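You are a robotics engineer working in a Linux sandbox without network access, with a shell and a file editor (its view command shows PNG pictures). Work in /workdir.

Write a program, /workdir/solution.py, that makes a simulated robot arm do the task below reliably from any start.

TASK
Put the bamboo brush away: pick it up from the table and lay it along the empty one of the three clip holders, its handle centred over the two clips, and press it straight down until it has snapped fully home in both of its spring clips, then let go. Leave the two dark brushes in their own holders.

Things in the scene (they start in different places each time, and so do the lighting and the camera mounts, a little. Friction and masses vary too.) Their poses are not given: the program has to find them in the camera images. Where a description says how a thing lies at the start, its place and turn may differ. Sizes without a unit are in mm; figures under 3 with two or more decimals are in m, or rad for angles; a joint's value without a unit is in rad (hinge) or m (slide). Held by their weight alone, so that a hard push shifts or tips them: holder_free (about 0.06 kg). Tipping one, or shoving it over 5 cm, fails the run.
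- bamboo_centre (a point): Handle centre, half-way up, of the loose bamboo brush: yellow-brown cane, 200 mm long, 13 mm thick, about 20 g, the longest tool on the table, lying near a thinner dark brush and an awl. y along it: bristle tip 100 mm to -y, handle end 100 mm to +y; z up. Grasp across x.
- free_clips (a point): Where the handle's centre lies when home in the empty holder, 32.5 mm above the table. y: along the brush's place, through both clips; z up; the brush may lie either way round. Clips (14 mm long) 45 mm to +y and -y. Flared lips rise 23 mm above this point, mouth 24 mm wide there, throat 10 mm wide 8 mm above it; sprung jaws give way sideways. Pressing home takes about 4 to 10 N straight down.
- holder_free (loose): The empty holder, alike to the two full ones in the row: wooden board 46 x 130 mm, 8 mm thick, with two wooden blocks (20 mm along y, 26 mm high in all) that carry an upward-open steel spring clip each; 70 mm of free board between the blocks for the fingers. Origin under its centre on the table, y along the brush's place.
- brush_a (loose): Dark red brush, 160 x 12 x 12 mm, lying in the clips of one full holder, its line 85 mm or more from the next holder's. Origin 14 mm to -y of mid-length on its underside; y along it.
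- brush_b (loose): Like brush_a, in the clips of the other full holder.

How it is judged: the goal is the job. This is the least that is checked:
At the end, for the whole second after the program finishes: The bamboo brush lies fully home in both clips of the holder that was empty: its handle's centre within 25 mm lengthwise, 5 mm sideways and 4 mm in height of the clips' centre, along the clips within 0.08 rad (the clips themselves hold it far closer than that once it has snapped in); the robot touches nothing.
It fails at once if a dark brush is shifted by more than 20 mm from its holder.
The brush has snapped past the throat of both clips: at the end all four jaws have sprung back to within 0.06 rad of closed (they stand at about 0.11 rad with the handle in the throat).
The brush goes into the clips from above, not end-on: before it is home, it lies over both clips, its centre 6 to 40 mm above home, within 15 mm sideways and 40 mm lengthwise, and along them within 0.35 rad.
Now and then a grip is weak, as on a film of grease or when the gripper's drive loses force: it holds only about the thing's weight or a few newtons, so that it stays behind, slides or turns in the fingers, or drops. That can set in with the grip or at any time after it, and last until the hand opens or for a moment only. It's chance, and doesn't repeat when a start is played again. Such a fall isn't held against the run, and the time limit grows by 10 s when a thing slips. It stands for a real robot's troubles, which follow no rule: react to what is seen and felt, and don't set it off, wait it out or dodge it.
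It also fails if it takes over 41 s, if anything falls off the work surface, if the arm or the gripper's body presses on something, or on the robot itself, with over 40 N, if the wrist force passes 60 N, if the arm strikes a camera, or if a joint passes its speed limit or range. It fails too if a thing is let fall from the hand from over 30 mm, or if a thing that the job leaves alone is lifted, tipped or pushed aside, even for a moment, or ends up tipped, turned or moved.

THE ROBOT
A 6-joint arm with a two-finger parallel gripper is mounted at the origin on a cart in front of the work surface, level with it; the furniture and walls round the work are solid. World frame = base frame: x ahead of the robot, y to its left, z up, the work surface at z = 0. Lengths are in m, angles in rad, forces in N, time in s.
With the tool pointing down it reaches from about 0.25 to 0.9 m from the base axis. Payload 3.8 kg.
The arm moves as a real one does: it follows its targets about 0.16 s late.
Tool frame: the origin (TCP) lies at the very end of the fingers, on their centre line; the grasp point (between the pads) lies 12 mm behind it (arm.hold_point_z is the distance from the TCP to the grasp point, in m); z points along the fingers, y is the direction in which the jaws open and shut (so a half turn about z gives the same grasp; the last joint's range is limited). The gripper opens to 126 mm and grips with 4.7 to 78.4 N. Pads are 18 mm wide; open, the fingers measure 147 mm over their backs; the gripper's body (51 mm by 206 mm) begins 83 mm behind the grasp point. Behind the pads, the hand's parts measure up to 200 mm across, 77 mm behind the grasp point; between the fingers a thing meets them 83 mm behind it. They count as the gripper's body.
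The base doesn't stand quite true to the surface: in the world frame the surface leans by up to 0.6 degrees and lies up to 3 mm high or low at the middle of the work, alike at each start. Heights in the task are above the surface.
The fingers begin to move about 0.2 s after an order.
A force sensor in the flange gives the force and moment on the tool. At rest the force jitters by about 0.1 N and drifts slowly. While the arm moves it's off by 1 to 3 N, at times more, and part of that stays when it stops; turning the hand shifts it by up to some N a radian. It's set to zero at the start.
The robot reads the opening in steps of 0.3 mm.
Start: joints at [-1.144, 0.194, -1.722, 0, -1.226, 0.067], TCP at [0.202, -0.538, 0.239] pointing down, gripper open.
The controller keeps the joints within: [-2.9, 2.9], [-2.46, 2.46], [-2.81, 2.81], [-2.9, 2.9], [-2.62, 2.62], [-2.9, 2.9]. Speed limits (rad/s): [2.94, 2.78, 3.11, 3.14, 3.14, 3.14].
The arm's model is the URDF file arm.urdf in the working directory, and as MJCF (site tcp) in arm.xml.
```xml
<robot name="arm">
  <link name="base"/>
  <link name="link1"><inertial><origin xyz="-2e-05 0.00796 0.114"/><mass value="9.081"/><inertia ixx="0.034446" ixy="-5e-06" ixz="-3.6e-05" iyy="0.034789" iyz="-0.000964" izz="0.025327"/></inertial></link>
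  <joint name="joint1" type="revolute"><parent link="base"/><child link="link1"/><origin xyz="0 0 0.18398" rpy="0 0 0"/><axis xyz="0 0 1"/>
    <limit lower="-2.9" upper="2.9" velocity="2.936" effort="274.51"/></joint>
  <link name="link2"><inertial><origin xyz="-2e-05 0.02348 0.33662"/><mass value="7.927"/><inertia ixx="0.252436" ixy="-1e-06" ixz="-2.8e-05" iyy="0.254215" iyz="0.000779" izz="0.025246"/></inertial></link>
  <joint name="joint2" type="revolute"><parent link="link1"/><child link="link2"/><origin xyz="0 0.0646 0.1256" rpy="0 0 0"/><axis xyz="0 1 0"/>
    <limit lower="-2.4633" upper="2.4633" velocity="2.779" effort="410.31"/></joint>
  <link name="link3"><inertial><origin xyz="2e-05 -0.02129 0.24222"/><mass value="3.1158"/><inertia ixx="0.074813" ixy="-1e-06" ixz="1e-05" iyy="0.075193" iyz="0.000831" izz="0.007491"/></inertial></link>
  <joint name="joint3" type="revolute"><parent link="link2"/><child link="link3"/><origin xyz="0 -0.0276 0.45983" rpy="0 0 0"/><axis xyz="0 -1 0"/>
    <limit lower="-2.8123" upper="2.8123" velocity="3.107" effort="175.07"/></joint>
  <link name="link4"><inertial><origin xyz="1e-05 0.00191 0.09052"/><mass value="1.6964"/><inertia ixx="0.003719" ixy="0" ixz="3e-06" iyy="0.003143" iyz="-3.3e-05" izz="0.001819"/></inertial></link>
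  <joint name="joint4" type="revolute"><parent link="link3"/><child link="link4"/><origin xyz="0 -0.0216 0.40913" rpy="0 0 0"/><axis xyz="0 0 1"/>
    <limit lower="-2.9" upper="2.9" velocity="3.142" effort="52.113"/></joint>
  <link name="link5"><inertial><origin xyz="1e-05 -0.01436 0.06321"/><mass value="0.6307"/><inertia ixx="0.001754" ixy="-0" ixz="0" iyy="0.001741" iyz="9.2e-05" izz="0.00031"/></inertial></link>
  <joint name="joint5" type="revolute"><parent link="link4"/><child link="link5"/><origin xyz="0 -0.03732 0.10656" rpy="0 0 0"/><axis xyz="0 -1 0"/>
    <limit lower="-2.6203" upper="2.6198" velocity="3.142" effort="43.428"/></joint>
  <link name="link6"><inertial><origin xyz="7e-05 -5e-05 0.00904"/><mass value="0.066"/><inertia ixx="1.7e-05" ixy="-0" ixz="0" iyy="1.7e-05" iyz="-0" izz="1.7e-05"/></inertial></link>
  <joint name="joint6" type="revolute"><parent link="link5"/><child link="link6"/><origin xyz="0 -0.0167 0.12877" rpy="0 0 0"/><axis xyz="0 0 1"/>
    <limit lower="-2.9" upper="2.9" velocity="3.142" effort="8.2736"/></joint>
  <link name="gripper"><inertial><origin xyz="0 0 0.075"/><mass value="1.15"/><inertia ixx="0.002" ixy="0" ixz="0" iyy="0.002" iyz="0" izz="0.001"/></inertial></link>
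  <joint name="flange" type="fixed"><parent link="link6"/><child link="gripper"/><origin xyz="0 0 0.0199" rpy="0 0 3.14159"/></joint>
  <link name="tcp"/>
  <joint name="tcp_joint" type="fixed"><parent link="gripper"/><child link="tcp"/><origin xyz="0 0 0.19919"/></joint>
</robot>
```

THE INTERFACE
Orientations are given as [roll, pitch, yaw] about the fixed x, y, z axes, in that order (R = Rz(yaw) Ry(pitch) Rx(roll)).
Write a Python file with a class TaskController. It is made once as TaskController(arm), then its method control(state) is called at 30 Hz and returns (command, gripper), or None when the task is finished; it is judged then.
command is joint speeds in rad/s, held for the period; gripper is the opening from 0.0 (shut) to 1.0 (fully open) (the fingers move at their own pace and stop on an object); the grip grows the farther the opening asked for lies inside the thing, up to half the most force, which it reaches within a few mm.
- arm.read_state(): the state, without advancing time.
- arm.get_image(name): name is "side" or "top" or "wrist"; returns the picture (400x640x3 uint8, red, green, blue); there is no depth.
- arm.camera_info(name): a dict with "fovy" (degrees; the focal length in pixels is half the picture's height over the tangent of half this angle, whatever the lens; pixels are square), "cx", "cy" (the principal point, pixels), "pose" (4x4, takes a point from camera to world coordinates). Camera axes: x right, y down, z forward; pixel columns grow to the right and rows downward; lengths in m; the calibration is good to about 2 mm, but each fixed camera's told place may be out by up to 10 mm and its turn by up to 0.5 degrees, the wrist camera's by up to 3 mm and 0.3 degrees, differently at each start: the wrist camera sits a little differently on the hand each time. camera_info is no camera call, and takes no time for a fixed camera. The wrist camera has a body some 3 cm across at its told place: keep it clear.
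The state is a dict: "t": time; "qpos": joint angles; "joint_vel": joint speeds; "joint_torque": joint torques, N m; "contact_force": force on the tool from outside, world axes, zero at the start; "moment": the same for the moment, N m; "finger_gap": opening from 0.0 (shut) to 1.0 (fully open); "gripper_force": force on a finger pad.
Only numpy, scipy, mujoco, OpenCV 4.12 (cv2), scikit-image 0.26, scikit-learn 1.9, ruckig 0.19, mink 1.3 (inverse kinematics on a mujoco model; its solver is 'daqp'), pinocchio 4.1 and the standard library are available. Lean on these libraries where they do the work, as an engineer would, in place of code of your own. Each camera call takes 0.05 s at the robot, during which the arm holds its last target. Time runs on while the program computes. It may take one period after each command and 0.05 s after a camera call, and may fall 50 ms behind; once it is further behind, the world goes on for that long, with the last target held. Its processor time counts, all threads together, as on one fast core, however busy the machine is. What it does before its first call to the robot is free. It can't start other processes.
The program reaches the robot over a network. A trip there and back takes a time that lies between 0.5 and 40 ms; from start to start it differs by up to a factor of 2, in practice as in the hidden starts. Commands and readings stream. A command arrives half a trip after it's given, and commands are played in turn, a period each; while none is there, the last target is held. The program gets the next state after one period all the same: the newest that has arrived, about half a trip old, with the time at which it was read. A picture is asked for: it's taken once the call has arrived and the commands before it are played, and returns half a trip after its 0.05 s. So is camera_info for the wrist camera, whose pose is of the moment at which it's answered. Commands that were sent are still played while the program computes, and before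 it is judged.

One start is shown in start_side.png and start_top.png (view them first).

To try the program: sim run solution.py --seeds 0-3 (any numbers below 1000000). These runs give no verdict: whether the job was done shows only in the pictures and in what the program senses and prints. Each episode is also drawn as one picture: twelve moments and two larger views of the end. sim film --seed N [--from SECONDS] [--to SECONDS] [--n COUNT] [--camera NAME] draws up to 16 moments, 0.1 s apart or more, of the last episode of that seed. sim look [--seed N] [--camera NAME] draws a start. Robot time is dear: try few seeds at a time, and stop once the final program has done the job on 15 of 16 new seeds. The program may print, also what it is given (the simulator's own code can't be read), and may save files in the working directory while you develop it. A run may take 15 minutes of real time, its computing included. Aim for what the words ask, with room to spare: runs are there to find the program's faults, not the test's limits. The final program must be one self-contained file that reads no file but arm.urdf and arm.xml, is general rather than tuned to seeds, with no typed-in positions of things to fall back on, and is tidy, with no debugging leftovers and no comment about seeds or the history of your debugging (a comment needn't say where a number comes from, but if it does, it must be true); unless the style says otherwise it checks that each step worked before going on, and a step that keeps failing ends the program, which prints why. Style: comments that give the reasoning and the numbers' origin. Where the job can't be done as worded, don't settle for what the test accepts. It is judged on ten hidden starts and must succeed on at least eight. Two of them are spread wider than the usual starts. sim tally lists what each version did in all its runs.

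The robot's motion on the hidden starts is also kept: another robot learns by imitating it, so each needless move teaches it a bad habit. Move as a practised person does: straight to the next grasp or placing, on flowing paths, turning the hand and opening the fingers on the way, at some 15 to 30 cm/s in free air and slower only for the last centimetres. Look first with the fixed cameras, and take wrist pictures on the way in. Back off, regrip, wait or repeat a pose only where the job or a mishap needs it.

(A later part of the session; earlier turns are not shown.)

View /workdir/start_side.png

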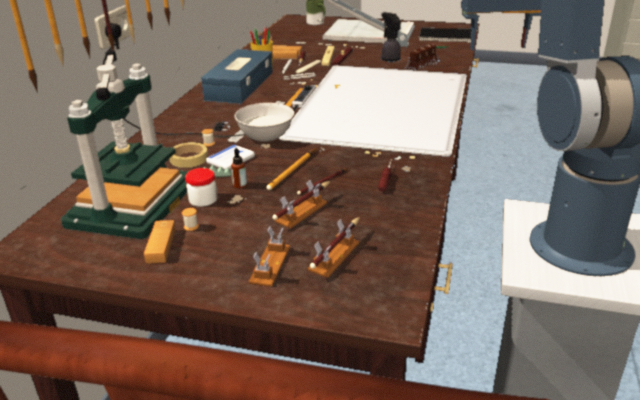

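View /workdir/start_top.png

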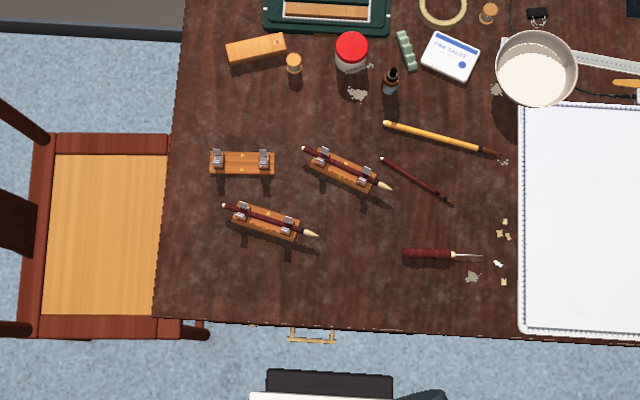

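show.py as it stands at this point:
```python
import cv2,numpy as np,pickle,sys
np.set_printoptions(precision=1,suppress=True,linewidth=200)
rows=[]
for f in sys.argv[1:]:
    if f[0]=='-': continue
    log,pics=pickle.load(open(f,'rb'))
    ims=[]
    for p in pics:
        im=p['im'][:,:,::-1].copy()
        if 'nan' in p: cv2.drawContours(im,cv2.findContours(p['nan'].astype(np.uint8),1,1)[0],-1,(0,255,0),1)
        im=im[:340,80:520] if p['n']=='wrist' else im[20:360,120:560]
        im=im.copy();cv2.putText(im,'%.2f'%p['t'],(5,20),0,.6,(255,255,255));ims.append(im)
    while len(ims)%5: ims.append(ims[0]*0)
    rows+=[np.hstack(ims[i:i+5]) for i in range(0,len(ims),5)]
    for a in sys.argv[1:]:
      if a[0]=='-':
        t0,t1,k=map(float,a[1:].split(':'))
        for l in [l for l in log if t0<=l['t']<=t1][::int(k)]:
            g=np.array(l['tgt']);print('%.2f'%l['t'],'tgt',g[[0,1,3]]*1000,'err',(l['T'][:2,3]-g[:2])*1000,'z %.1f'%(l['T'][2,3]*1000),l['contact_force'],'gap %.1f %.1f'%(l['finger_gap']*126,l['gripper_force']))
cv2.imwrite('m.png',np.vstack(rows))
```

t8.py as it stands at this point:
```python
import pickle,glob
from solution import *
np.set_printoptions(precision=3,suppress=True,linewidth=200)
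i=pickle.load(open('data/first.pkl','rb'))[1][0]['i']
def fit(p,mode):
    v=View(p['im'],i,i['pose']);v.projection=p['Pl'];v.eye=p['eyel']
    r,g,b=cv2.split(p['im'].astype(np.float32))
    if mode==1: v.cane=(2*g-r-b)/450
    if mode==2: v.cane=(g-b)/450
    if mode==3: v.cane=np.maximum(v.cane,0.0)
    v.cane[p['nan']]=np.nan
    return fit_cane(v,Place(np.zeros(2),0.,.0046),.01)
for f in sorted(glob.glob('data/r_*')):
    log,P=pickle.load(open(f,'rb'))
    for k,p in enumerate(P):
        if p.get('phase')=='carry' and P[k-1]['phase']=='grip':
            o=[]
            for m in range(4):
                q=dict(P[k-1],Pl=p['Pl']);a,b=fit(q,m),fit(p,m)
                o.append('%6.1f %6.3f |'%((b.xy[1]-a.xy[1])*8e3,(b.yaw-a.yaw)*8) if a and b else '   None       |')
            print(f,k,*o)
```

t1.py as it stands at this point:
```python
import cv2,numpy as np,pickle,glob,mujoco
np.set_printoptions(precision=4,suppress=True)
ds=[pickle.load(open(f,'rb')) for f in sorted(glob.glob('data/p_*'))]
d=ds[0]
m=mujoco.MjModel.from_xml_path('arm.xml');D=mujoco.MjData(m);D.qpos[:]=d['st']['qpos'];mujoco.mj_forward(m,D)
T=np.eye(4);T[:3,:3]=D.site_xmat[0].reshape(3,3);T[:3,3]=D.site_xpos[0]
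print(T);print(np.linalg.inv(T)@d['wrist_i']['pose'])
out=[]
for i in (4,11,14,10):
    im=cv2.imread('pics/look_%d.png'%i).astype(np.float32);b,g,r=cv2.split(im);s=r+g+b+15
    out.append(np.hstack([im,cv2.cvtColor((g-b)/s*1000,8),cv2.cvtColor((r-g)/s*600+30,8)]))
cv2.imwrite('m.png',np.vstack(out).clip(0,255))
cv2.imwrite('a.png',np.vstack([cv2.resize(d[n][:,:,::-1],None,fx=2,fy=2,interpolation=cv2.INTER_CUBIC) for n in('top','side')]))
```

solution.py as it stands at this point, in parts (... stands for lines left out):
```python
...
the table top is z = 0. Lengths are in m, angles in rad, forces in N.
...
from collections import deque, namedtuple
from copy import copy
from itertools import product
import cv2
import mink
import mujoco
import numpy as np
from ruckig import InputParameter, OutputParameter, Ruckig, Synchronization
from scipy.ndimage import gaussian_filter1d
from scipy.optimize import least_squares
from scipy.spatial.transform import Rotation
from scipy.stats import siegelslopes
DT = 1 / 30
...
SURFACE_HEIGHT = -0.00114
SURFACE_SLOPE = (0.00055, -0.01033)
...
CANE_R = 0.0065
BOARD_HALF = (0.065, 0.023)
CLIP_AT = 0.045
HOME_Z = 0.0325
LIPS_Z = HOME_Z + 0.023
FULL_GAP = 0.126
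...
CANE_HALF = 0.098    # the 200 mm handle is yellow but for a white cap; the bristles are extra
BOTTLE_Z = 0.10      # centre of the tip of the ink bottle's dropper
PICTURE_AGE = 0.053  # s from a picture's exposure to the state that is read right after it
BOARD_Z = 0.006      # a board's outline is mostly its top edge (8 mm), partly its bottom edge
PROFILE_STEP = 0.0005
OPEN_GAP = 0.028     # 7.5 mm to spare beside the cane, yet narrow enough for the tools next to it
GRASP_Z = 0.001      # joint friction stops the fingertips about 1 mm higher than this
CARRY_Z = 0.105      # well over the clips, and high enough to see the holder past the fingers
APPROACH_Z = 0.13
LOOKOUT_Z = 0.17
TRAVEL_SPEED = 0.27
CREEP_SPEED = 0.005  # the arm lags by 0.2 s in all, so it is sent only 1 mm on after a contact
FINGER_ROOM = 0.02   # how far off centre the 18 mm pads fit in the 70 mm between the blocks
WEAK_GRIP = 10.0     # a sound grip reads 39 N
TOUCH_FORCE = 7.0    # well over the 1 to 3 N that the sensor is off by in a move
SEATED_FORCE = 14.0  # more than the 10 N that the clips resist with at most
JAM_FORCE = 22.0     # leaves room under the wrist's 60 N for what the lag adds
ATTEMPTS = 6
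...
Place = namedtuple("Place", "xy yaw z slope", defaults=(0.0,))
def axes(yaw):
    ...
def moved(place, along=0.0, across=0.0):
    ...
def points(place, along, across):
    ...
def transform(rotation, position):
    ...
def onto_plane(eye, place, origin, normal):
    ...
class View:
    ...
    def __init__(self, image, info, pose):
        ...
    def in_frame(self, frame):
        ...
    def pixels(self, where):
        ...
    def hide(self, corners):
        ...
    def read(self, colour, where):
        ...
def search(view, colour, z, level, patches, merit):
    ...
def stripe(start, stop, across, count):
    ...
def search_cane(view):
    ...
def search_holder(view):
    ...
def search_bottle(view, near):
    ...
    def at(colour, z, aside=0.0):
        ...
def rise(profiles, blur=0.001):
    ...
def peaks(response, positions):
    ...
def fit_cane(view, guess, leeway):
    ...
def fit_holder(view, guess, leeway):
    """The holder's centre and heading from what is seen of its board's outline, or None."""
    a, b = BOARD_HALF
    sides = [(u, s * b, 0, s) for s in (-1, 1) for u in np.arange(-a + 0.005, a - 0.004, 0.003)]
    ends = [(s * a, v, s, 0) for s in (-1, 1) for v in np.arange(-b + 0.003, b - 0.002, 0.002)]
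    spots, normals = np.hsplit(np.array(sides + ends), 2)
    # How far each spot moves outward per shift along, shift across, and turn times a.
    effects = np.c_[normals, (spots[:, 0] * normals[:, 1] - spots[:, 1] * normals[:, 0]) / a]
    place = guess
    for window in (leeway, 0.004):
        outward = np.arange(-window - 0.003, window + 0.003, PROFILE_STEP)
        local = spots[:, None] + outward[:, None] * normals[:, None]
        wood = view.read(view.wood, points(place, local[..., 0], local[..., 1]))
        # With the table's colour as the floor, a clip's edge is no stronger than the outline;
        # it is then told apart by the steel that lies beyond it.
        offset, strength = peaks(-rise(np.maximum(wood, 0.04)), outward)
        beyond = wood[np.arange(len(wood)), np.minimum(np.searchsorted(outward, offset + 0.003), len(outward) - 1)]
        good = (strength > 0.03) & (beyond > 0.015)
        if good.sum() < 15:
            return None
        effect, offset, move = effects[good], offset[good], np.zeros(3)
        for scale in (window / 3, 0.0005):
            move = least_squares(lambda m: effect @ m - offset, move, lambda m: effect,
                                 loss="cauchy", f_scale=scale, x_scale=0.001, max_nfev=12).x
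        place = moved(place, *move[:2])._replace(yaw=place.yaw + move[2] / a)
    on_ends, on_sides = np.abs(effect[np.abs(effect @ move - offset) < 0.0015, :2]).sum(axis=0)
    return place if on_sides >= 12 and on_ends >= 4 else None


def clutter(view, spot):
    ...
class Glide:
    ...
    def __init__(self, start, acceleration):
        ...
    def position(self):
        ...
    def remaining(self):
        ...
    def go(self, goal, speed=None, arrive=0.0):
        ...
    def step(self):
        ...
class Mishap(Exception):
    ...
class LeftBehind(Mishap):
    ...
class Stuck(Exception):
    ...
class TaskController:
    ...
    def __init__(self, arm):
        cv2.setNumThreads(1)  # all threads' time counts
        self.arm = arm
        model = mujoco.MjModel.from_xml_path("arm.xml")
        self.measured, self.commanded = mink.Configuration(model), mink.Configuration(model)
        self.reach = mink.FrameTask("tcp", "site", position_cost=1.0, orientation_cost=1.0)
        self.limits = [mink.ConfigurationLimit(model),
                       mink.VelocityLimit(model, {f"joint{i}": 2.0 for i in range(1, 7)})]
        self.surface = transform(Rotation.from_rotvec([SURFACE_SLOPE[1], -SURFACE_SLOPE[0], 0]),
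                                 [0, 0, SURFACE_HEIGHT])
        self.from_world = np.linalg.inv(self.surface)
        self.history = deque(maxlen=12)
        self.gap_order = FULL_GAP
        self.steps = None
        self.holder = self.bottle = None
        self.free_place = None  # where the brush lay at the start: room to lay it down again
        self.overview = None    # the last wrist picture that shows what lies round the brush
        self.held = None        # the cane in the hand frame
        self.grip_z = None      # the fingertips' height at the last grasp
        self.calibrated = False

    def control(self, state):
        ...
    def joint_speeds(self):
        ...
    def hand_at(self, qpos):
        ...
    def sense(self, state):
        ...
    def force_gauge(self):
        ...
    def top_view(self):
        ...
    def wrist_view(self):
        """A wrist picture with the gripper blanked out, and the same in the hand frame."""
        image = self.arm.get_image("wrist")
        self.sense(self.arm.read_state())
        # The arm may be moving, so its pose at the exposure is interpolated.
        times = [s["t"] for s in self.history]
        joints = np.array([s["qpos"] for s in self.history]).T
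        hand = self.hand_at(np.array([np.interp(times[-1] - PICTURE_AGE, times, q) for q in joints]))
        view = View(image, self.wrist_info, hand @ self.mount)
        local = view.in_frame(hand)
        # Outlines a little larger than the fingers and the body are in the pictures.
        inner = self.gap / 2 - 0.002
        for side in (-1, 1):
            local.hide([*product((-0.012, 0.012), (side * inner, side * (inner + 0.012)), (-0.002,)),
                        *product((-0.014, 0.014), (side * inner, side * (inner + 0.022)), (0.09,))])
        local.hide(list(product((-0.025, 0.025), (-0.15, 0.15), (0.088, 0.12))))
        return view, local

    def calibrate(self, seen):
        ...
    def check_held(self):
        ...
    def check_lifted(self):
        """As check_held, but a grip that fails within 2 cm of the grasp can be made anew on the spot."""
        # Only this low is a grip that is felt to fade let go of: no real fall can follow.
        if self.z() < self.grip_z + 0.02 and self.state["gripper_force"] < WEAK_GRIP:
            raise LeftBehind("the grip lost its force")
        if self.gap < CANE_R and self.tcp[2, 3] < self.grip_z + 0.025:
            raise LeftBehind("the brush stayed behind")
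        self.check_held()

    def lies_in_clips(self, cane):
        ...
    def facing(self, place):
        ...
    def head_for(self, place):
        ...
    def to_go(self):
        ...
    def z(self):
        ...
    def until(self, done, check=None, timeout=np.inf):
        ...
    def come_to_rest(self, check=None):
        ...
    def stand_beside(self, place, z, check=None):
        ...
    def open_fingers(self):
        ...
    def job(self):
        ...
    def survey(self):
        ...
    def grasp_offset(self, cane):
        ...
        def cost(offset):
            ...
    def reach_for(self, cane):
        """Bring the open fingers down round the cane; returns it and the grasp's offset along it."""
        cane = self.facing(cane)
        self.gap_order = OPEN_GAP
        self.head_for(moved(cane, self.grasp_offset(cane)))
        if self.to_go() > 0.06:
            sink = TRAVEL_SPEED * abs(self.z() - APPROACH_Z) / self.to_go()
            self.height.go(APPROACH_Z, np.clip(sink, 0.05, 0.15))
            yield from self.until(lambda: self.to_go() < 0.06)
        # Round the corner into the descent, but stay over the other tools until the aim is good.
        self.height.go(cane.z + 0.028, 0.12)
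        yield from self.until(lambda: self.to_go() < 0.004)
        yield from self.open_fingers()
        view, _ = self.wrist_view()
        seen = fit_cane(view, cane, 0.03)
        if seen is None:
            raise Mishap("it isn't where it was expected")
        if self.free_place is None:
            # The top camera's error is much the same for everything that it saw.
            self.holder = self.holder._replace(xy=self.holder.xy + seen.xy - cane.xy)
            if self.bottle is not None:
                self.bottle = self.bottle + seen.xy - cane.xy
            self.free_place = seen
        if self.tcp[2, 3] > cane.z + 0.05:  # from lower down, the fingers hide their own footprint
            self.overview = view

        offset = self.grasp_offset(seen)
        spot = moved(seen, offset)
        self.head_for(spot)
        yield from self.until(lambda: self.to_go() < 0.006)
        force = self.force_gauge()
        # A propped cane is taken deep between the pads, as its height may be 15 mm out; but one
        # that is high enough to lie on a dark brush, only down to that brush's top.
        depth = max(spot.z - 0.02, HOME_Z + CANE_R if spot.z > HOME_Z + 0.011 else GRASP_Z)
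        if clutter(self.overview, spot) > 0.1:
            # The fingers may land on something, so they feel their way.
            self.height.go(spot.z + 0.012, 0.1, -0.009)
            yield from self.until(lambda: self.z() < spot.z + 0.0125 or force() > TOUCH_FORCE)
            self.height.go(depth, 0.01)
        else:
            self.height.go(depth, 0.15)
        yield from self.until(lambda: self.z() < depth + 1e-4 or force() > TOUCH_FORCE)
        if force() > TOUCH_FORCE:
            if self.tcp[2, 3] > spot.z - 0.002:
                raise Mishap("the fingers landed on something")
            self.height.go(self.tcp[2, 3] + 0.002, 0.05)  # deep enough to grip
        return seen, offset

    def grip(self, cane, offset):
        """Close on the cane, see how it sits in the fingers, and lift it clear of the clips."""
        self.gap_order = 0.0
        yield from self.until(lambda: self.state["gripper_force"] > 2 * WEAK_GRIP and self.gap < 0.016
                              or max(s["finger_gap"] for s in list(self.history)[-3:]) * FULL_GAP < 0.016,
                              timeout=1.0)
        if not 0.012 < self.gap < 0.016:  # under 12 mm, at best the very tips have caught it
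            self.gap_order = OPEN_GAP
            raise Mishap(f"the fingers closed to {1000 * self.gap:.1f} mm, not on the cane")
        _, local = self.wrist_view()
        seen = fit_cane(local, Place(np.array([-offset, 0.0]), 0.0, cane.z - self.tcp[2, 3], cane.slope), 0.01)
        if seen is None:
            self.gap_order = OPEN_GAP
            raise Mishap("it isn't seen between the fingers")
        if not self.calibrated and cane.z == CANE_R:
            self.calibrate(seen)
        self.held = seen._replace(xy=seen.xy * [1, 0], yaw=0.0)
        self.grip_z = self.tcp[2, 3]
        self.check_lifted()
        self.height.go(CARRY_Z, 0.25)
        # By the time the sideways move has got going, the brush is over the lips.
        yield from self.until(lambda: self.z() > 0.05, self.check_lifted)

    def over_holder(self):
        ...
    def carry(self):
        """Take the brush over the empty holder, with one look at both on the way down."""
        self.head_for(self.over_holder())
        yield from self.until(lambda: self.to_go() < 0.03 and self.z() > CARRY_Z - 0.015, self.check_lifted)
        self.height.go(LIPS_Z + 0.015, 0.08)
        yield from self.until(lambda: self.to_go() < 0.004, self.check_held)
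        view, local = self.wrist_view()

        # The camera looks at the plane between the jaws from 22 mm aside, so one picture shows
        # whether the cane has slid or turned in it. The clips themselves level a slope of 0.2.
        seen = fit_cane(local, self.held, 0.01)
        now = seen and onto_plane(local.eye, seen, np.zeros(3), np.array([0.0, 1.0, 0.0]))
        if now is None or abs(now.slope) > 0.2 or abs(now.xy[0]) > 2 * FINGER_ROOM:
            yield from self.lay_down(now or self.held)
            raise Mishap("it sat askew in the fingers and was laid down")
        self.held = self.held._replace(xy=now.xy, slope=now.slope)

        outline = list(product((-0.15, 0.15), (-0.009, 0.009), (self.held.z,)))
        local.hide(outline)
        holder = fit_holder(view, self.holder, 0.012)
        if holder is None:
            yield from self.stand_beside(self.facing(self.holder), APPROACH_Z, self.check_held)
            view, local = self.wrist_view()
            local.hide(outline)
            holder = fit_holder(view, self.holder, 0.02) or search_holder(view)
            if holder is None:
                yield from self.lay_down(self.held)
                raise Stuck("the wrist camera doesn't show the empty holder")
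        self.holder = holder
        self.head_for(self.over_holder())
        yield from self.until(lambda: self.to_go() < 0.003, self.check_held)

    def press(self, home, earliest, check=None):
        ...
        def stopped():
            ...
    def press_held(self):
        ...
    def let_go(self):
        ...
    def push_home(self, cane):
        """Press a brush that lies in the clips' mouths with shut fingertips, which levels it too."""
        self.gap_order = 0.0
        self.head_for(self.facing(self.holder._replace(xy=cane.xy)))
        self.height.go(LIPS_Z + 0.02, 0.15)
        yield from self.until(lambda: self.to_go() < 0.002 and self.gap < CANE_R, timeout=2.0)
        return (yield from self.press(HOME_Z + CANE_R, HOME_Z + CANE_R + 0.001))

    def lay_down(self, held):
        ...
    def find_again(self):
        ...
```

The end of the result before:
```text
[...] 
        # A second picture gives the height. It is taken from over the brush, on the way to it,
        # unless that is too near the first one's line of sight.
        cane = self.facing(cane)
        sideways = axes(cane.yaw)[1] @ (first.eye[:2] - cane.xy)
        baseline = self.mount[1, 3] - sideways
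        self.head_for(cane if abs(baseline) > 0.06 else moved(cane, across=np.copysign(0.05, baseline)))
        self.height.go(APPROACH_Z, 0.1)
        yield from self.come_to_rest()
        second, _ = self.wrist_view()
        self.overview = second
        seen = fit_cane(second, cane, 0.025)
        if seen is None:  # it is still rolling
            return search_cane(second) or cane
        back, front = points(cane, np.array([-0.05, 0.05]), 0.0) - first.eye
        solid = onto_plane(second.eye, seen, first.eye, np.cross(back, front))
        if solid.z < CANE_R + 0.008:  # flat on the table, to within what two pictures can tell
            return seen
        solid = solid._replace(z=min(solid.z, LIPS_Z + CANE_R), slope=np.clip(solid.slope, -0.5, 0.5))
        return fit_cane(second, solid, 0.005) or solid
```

```bash
cd /workdir; python - <<'E'
s=open('solution.py').read()
def R(a,b,n=1):
    global s
    assert s.count(a)==n,(a,s.count(a));s=s.replace(a,b)
R('''        self.gap_order = 0.0
        yield from self.until(lambda: self.state["gripper_force"] > 2 * WEAK_GRIP and self.gap < 0.016
                              or max(s["finger_gap"] for s in list(self.history)[-3:]) * FULL_GAP < 0.016,
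                              timeout=1.0)
''','''        def closed():
            # A sound grip shows at once by its force, a weak one by a gap that stays small.
            readings = 1 if self.state["gripper_force"] > 2 * WEAK_GRIP else 3
            return all(s["finger_gap"] * FULL_GAP < 0.016 for s in list(self.history)[-readings:])

        self.gap_order = 0.0
        yield from self.until(closed, timeout=1.0)
''')
R("        if self.tcp[2, 3] > cane.z + 0.05:  # from lower down, the fingers hide their own footprint\n","        if self.overview is None or self.tcp[2, 3] > cane.z + 0.05:  # lower, the fingers hide their footprint\n")
R("The clips themselves level a slope of 0.2.","A slope of up to 0.2 still goes into the clips.")
R("        # Only this low is a grip that is felt to fade let go of: no real fall can follow.\n","        # A grip that is felt to fade is given up only this low, where no real fall can follow.\n")
R("        # Outlines a little larger than the fingers and the body are in the pictures.\n","        # These outlines are a little larger than the fingers and the body look in the pictures.\n")
R("        self.steps = None\n        self.holder","        self.steps = None       # the job's generator, made once the first state is known\n        self.holder")
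open('solution.py','w').write(s)
E
sim run solution.py --seeds 2000-2007
cat > ends.py <<'E'
import cv2,glob,sys,numpy as np
o=[]
for s in range(int(sys.argv[1]),int(sys.argv[2])):
    im=cv2.imread(glob.glob('pics/film_*_%d.png'%s)[0])[675:];im=np.hstack([im[:380,130:450],im[:380,700:1100]]);cv2.putText(im,str(s),(5,25),0,.8,(0,255,0),2);o.append((im*1.3).clip(0,255).astype(np.uint8))
cv2.imwrite('m.png',np.vstack([np.hstack(o[i:i+2]) for i in range(0,len(o),2)]))
E
python ends.py 2000 2008
```

View /workdir/m.png

```text
seed 2000: ran (12.65 s, 0.14 s of it while the program computed)
  peaks (forces smoothed over 0.04 s; joint_speed as a share of its limit): {'wrist_N': 23.75, 'joint_speed': 0.2}
  printed:
    The brush is home.
seed 2001: ran (10.56 s, 0.2 s of it while the program computed)
  peaks (forces smoothed over 0.04 s; joint_speed as a share of its limit): {'wrist_N': 22.12, 'joint_speed': 0.19}
  printed:
    The brush is home.
seed 2002: ran (10.19 s, 0.17 s of it while the program computed)
  peaks (forces smoothed over 0.04 s; joint_speed as a share of its limit): {'wrist_N': 23.93, 'joint_speed': 0.22}
  printed:
    The brush is home.
seed 2003: ran (13.52 s, 0.17 s of it while the program computed)
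  peaks (forces smoothed over 0.04 s; joint_speed as a share of its limit): {'wrist_N': 21.7, 'joint_speed': 0.26}
  printed:
    Gripping again: the grip lost its force.
    Gripping again: the grip lost its force.
    The brush is home.
seed 2004: ran (9.89 s)
  peaks (forces smoothed over 0.04 s; joint_speed as a share of its limit): {'wrist_N': 22.29, 'joint_speed': 0.27}
  printed:
    The brush is home.
seed 2005: ran (9.65 s, 0.09 s of it while the program computed)
  peaks (forces smoothed over 0.04 s; joint_speed as a share of its limit): {'wrist_N': 23.87, 'joint_speed': 0.24}
  printed:
    The brush is home.
seed 2006: ran (10.26 s)
  peaks (forces smoothed over 0.04 s; joint_speed as a share of its limit): {'wrist_N': 24.62, 'joint_speed': 0.29}
  printed:
    The brush is home.
seed 2007: ran (9.56 s)
  peaks (forces smoothed over 0.04 s; joint_speed as a share of its limit): {'wrist_N': 21.11, 'joint_speed': 0.31}
  printed:
    The brush is home.
seed 2000 drawn, picture: /workdir/pics/film_38_2000.png
seed 2001 drawn, picture: /workdir/pics/film_38_2001.png
seed 2002 drawn, picture: /workdir/pics/film_38_2002.png
seed 2003 drawn, picture: /workdir/pics/film_38_2003.png
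seed 2004 drawn, picture: /workdir/pics/film_38_2004.png
seed 2005 drawn, picture: /workdir/pics/film_38_2005.png
seed 2006 drawn, picture: /workdir/pics/film_38_2006.png
seed 2007 drawn, picture: /workdir/pics/film_38_2007.png
8 run
```

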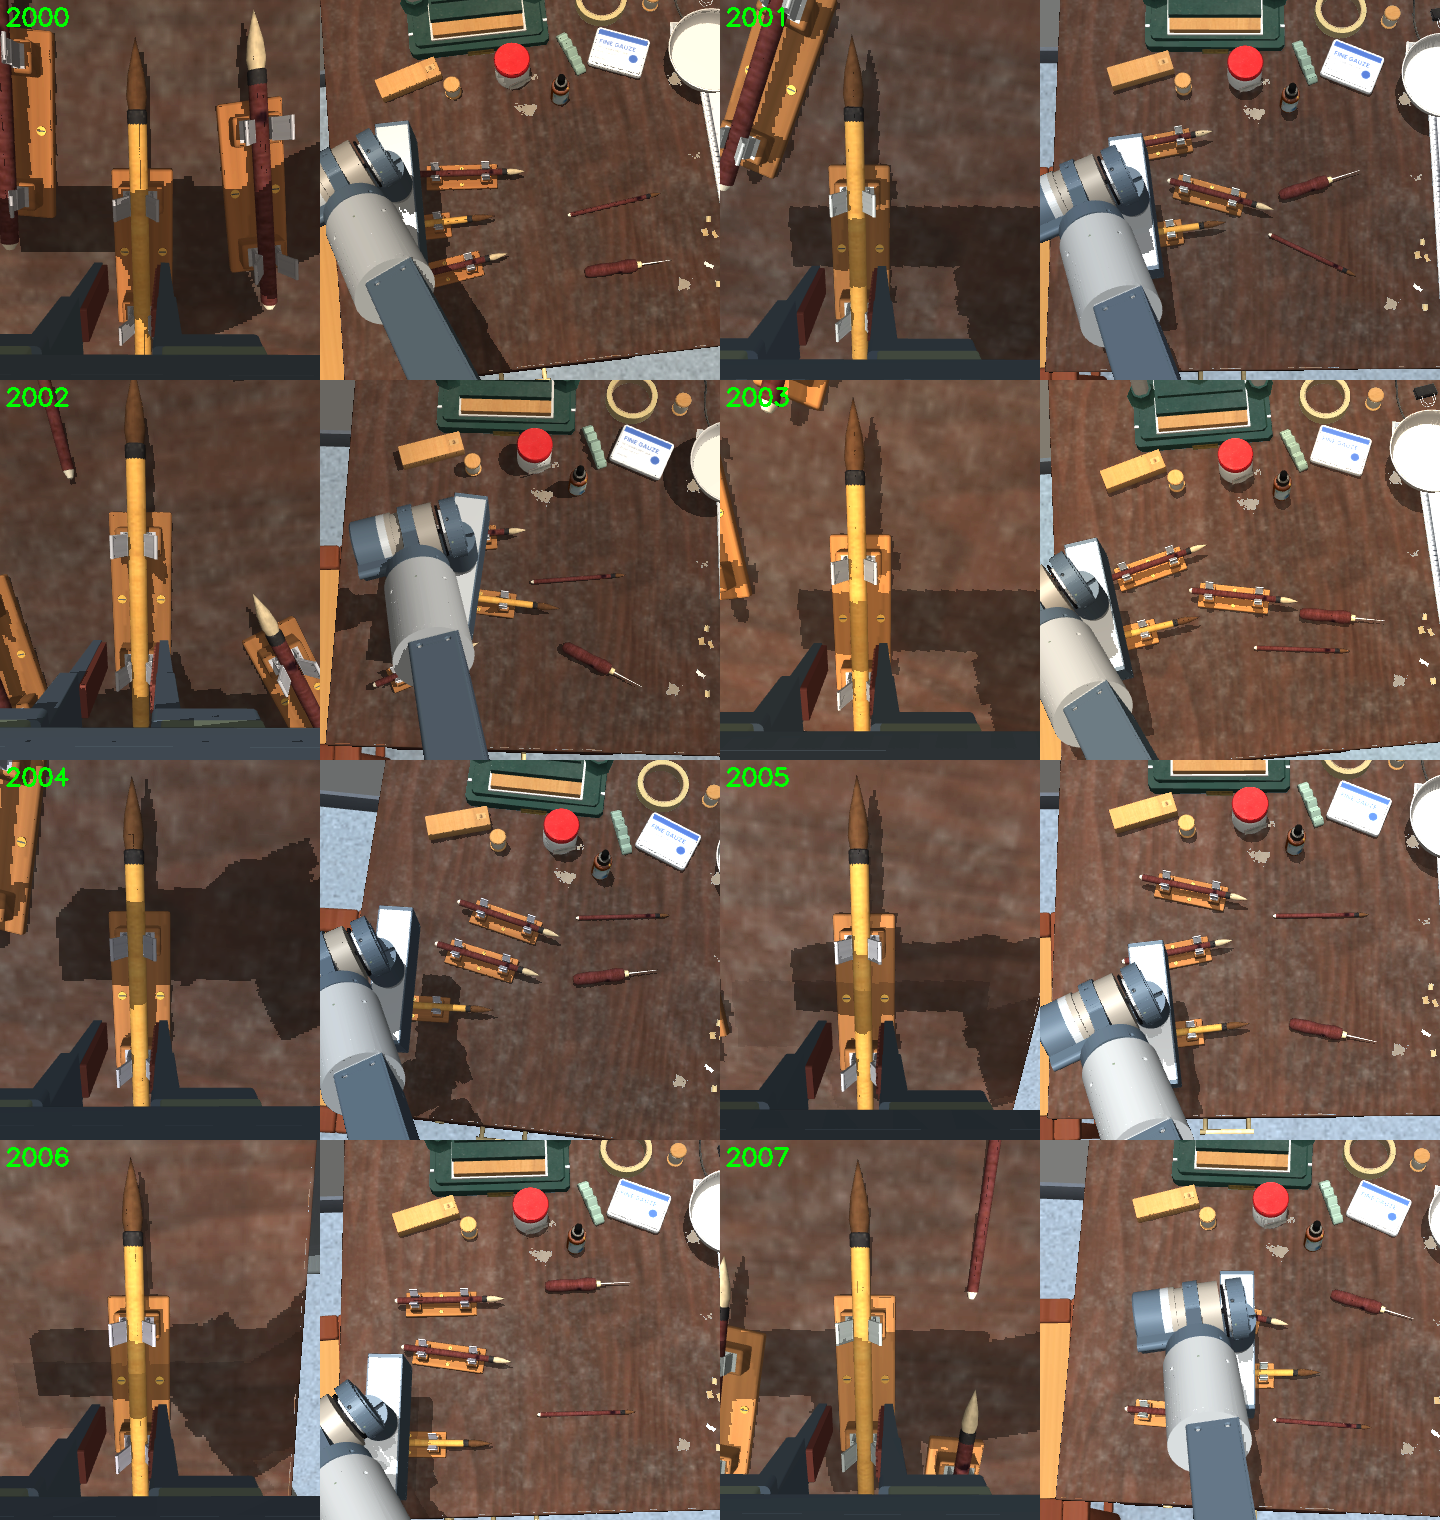

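```bash
cd /workdir; cat solution.py wrap.txt > dev.py; sim run dev.py --seeds 2000 | tee out.txt; python show.py $(grep -o 'data/r_.*pkl' out.txt)
```

View /workdir/m.png

View /workdir/pics/film_38_2000.png

```text
seed 2000: ran (12.47 s)
  peaks (forces smoothed over 0.04 s; joint_speed as a share of its limit): {'wrist_N': 21.42, 'joint_speed': 0.2}
  printed:
    3.7 reach_for (670.9 -109.5 z6.5 yaw -1.499 sl -0.000) off 0.010 bottle [ 0.757 -0.076]
    7.8 carry (543.3 214.6 z6.0 yaw 1.573 sl 0.000) -> (544.5 212.9 z6.0 yaw 1.580 sl 0.000) held (-10.5 0.0 z4.6 yaw 0.000 sl -0.011)
    10.3 press True dz -0.1
    11.2 let_go (544.9 213.8 z32.5 yaw -1.563 sl -0.000) holder (545.0 212.4 z6.0 yaw 1.576 sl 0.000)
    The brush is home.
    data/r_219763199.pkl
seed 2000 drawn, picture: /workdir/pics/film_39_2000.png
1 run
```

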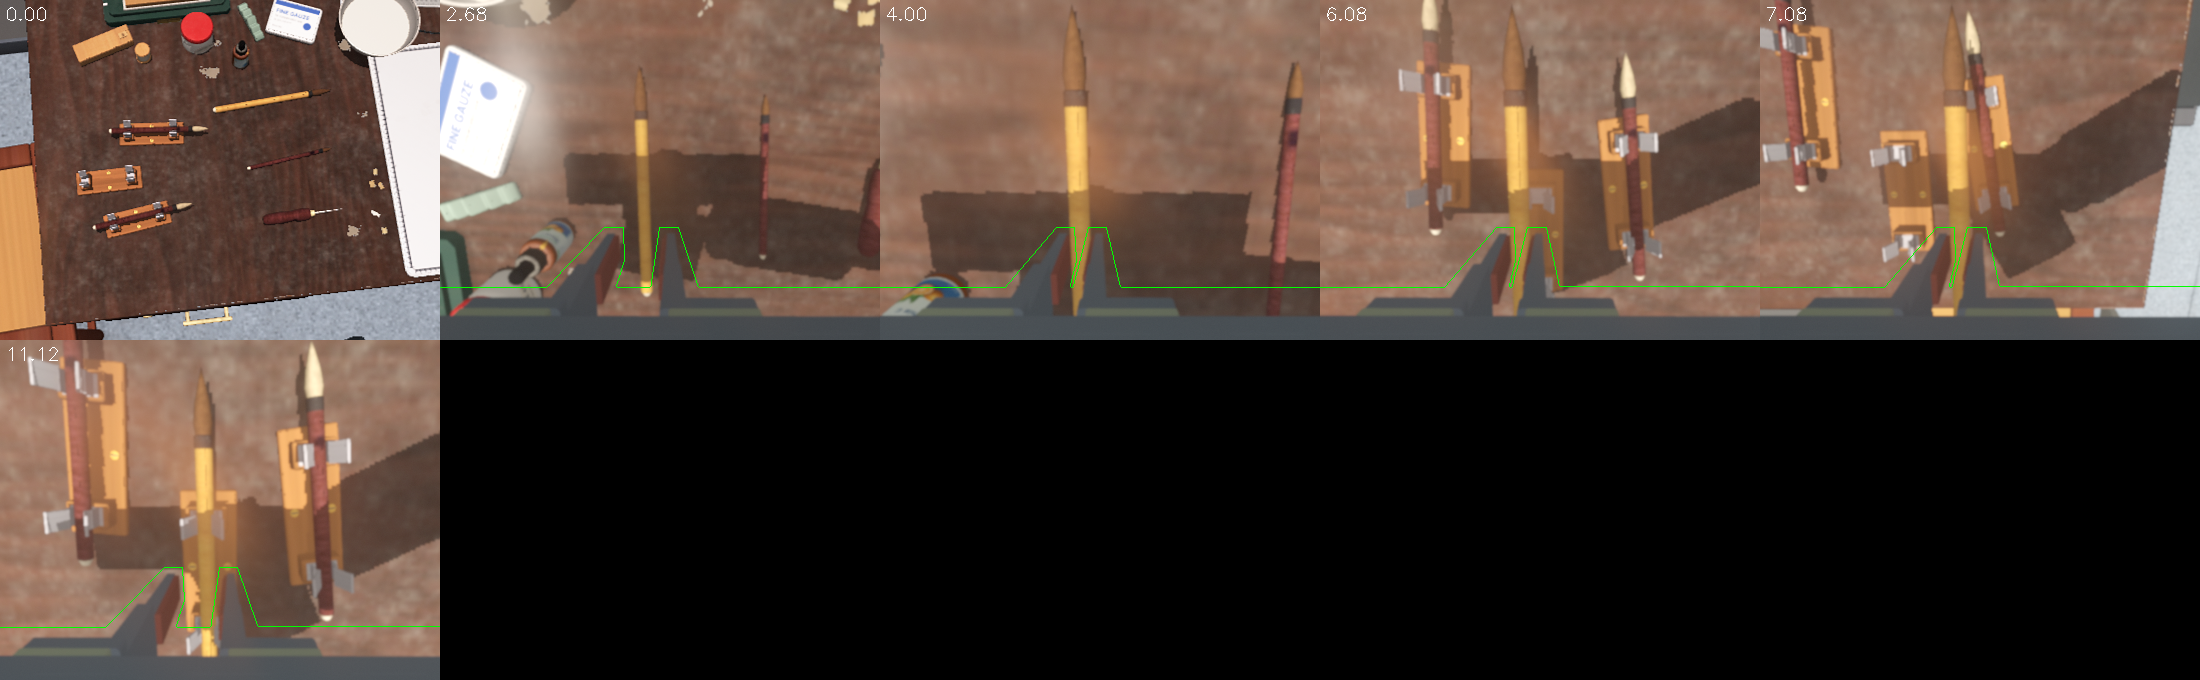

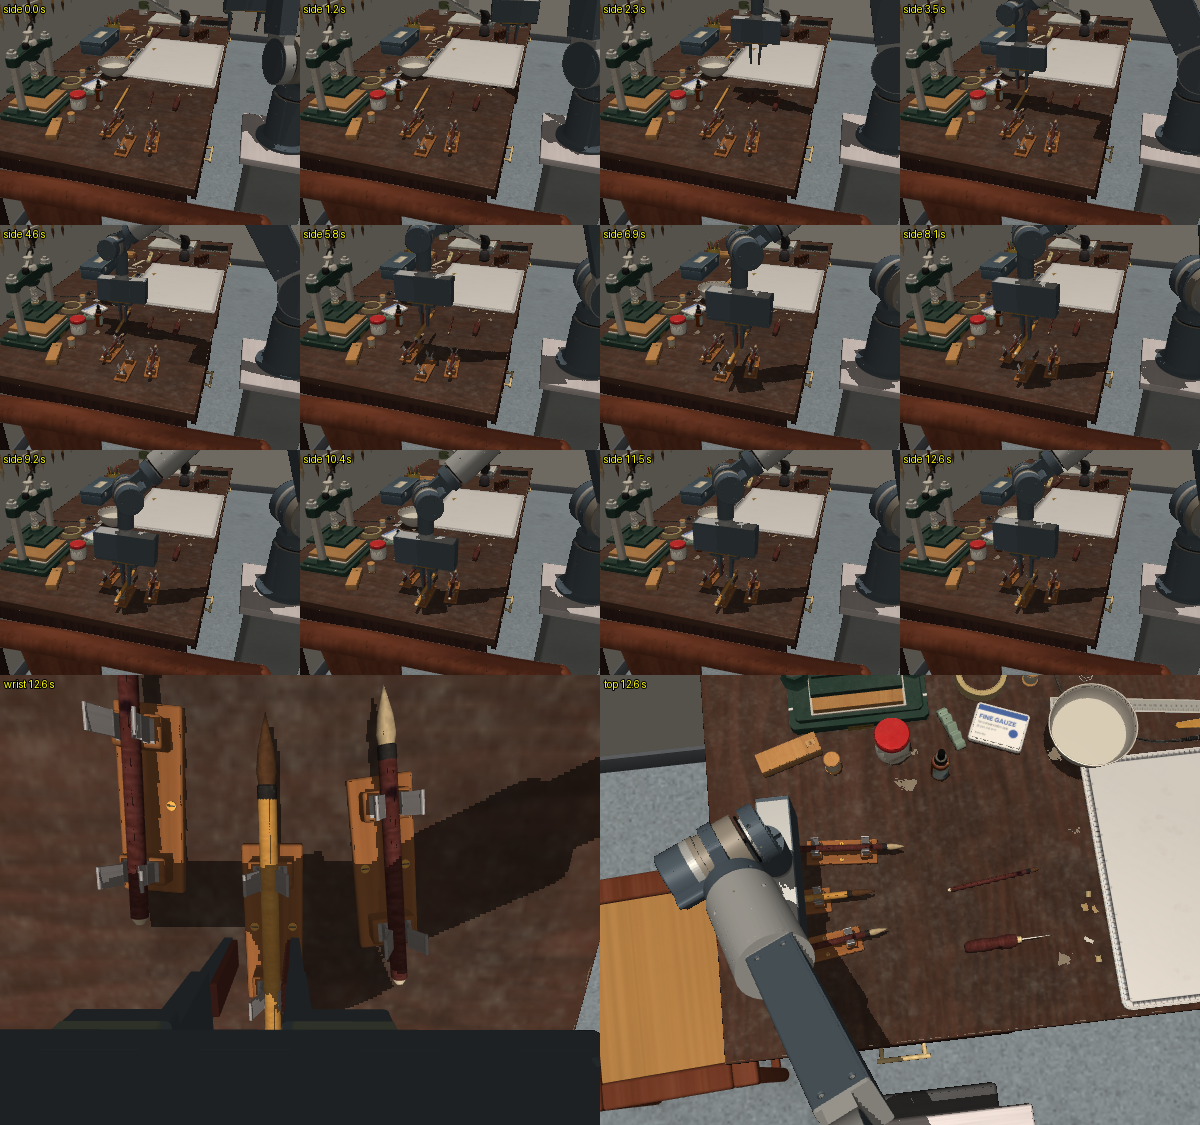

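```bash
cd /workdir; cat > t9.py <<'E'
import pickle,glob,sys
import numpy as np,cv2
src=open('solution.py').read()
src=src.replace("    return place if on_sides","    print('n',int(on_sides),int(on_ends),'str %.3f'%np.median(strength[good]),end=' ')\n    return place if on_sides").replace("        if good.sum() < 15:\n","        if good.sum() < 15:\n            print('few',good.sum(),np.sort(strength)[::-1][:30:3].round(3),end=' ')\n")
exec(src)
i=pickle.load(open('data/first.pkl','rb'))[1][0]['i']
for f in sorted(glob.glob('data/r_*')):
    log,P=pickle.load(open(f,'rb'))
    for k,p in enumerate(P):
        if p.get('phase')=='carry' and P[k-1]['phase']=='grip':
            v=View(p['im'],i,i['pose']);v.projection=p['P'];v.wood[p['nan']]=np.nan
            l=copy(v);l.projection=p['Pl'];l.hide(list(product((-0.15, 0.15), (-0.009, 0.009), (.0046,))))
            print(f[-13:-4],k,end=' ');h=fit_holder(v,Place(*p['holder']),.012);fin=Place(*P[-1]['holder'])
            print(h and ((axes(fin.yaw)@(h.xy-fin.xy)*1e3).round(1),round(h.yaw-fin.yaw,3)))
cv2.imwrite('a.png',cv2.resize(np.nan_to_num(v.wood[120:320,220:420]*1500).clip(0,255).astype(np.uint8),None,fx=4,fy=4))
E
python t9.py | sed 's/np.float64//g;s/array//g'
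```

View /workdir/a.png

```text
218849833 3 n 41 17 str 0.062 (([0., 0.]), (0.0))
218850401 3 n 41 19 str 0.050 (([0., 0.]), (0.0))
218854413 3 n 41 21 str 0.058 (([0., 0.]), (0.0))
218866423 3 n 30 11 str 0.054 (([0., 0.]), (0.0))
219019324 7 n 41 19 str 0.048 (([0., 0.]), (0.0))
219020545 7 n 21 7 str 0.055 (([0., 0.]), (0.0))
219021667 7 n 26 9 str 0.065 (([0., 0.]), (0.0))
219136518 3 n 41 19 str 0.060 (([-0.4, -0.2]), (0.001))
219136518 8 n 41 17 str 0.060 (([0., 0.]), (0.0))
219152136 9 n 38 7 str 0.062 (([-0., -0.]), (-0.0))
219166920 9 n 36 11 str 0.048 (([0., 0.]), (0.0))
219183993 3 n 39 6 str 0.059 (([-0.1, -0.9]), (0.008))
219183993 8 n 41 9 str 0.064 (([-0.3,  0.3]), (0.001))
219183993 13 n 41 7 str 0.063 (([0., 0.]), (0.0))
219369511 3 n 41 15 str 0.058 (([0.3, 0.5]), (0.001))
219373533 3 n 23 6 str 0.047 (([ 1.8, -0.3]), (0.029))
219403618 9 n 41 11 str 0.061 (([0., 0.]), (-0.0))
219495127 3 n 41 23 str 0.061 (([0., 0.]), (0.0))
219496945 3 n 41 12 str 0.058 (([0., 0.]), (0.0))
219504961 3 n 30 6 str 0.034 (([0., 0.]), (0.0))
219508301 3 n 38 5 str 0.050 (([0., 0.]), (0.0))
219527532 3 n 41 16 str 0.038 (([0., 0.]), (0.0))
219532019 3 n 33 6 str 0.056 (([0., 0.]), (0.0))
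219763199 3 n 25 0 str 0.034 None
```

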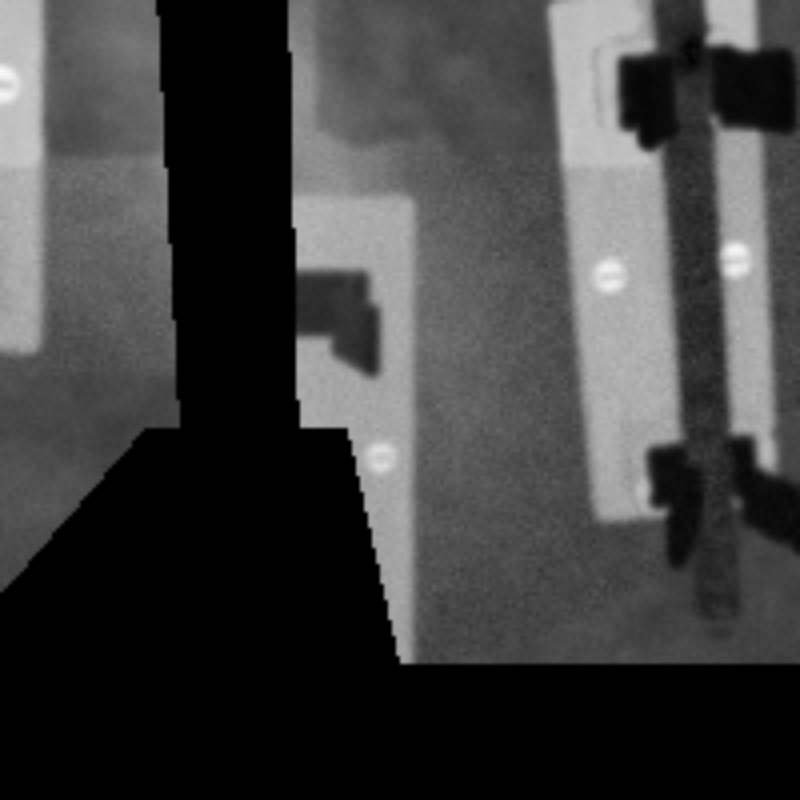

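```bash
cd /workdir; python - <<'E'
s=open('solution.py').read()
a="        good = (strength > 0.03) & (beyond > 0.015)\n"
assert a in s
s=s.replace(a,"        good = (strength > 0.014) & (beyond > 0.015)  # edges are about 0.05, under lens flare half that\n")
open('solution.py','w').write(s)
E
python t9.py | sed 's/np.float64//g;s/array//g'
cat > t10.py <<'E'
import pickle,glob
from solution import *
i=pickle.load(open(sorted(glob.glob('data/p_*'))[0],'rb'))['top_i']
print([(s,*search_holder(View(cv2.imread('pics/look_%d.png'%s)[:,:,::-1],i,i['pose'])).xy.round(3)) for s in range(4,44,2)])
# cane fit margins in logged wrist pictures
for f in sorted(glob.glob('data/r_219[5-9]*')):
    log,P=pickle.load(open(f,'rb'));p=P[2];v=View(p['im'],i,i['pose']);v.projection=p['Pl']
    e=rise(v.read(v.cane,points(Place(np.zeros(2),0.,.0046),np.arange(.02,.07,.004)[:,None],np.arange(-.02,.02,PROFILE_STEP))));print(np.percentile((e[:,:-26]-e[:,26:]).max(1),[10,50]).round(3))
E
python t10.py | sed 's/np.float64//g'
```

```text
218849833 3 n 41 17 str 0.062 (([0., 0.]), (0.0))
218850401 3 n 41 19 str 0.050 (([0., 0.]), (-0.0))
218854413 3 n 41 21 str 0.058 (([0., 0.]), (0.0))
218866423 3 n 30 11 str 0.054 (([0., 0.]), (0.001))
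219019324 7 n 41 19 str 0.048 (([0., 0.]), (0.0))
219020545 7 n 21 7 str 0.051 (([0., 0.]), (-0.0))
219021667 7 n 26 9 str 0.065 (([0., 0.]), (0.0))
219136518 3 n 41 19 str 0.060 (([-0.4, -0.2]), (0.001))
219136518 8 n 41 17 str 0.060 (([0., 0.]), (0.0))
219152136 9 n 38 7 str 0.061 (([-0.,  0.]), (0.001))
219166920 9 n 36 13 str 0.047 (([0., 0.]), (0.001))
219183993 3 n 39 6 str 0.059 (([-0.1, -0.9]), (0.009))
219183993 8 n 41 9 str 0.064 (([-0.3,  0.3]), (0.001))
219183993 13 n 41 7 str 0.063 (([-0.,  0.]), (-0.0))
219369511 3 n 41 15 str 0.058 (([0.3, 0.5]), (0.001))
219373533 3 n 25 6 str 0.046 (([ 1.8, -0.3]), (0.029))
219403618 9 n 41 11 str 0.062 (([0., 0.]), (-0.0))
219495127 3 n 41 24 str 0.061 (([0., 0.]), (-0.0))
219496945 3 n 41 12 str 0.058 (([0., 0.]), (0.0))
219504961 3 n 34 6 str 0.033 (([-0. ,  0.1]), (0.001))
219508301 3 n 38 5 str 0.050 (([-0.,  0.]), (0.0))
219527532 3 n 41 16 str 0.038 (([0., 0.]), (-0.0))
219532019 3 n 33 6 str 0.056 (([0., 0.]), (0.0))
219763199 3 n 41 11 str 0.030 (([-1.6,  0.4]), (0.002))
[(4, (0.299), (0.231)), (6, (0.532), (0.05)), (8, (0.414), (0.219)), (10, (0.627), (0.162)), (12, (0.552), (0.223)), (14, (0.464), (0.171)), (16, (0.674), (0.164)), (18, (0.485), (0.068)), (20, (0.467), (0.189)), (22, (0.63), (0.122)), (24, (0.379), (0.213)), (26, (0.598), (0.088)), (28, (0.597), (0.231)), (30, (0.671), (0.073)), (32, (0.455), (0.084)), (34, (0.457), (0.076)), (36, (0.463), (0.135)), (38, (0.391), (0.051)), (40, (0.552), (0.051)), (42, (0.473), (0.09))]
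[0.138 0.196]
[0.133 0.157]
[0.182 0.196]
[0.18  0.207]
[0.133 0.155]
```

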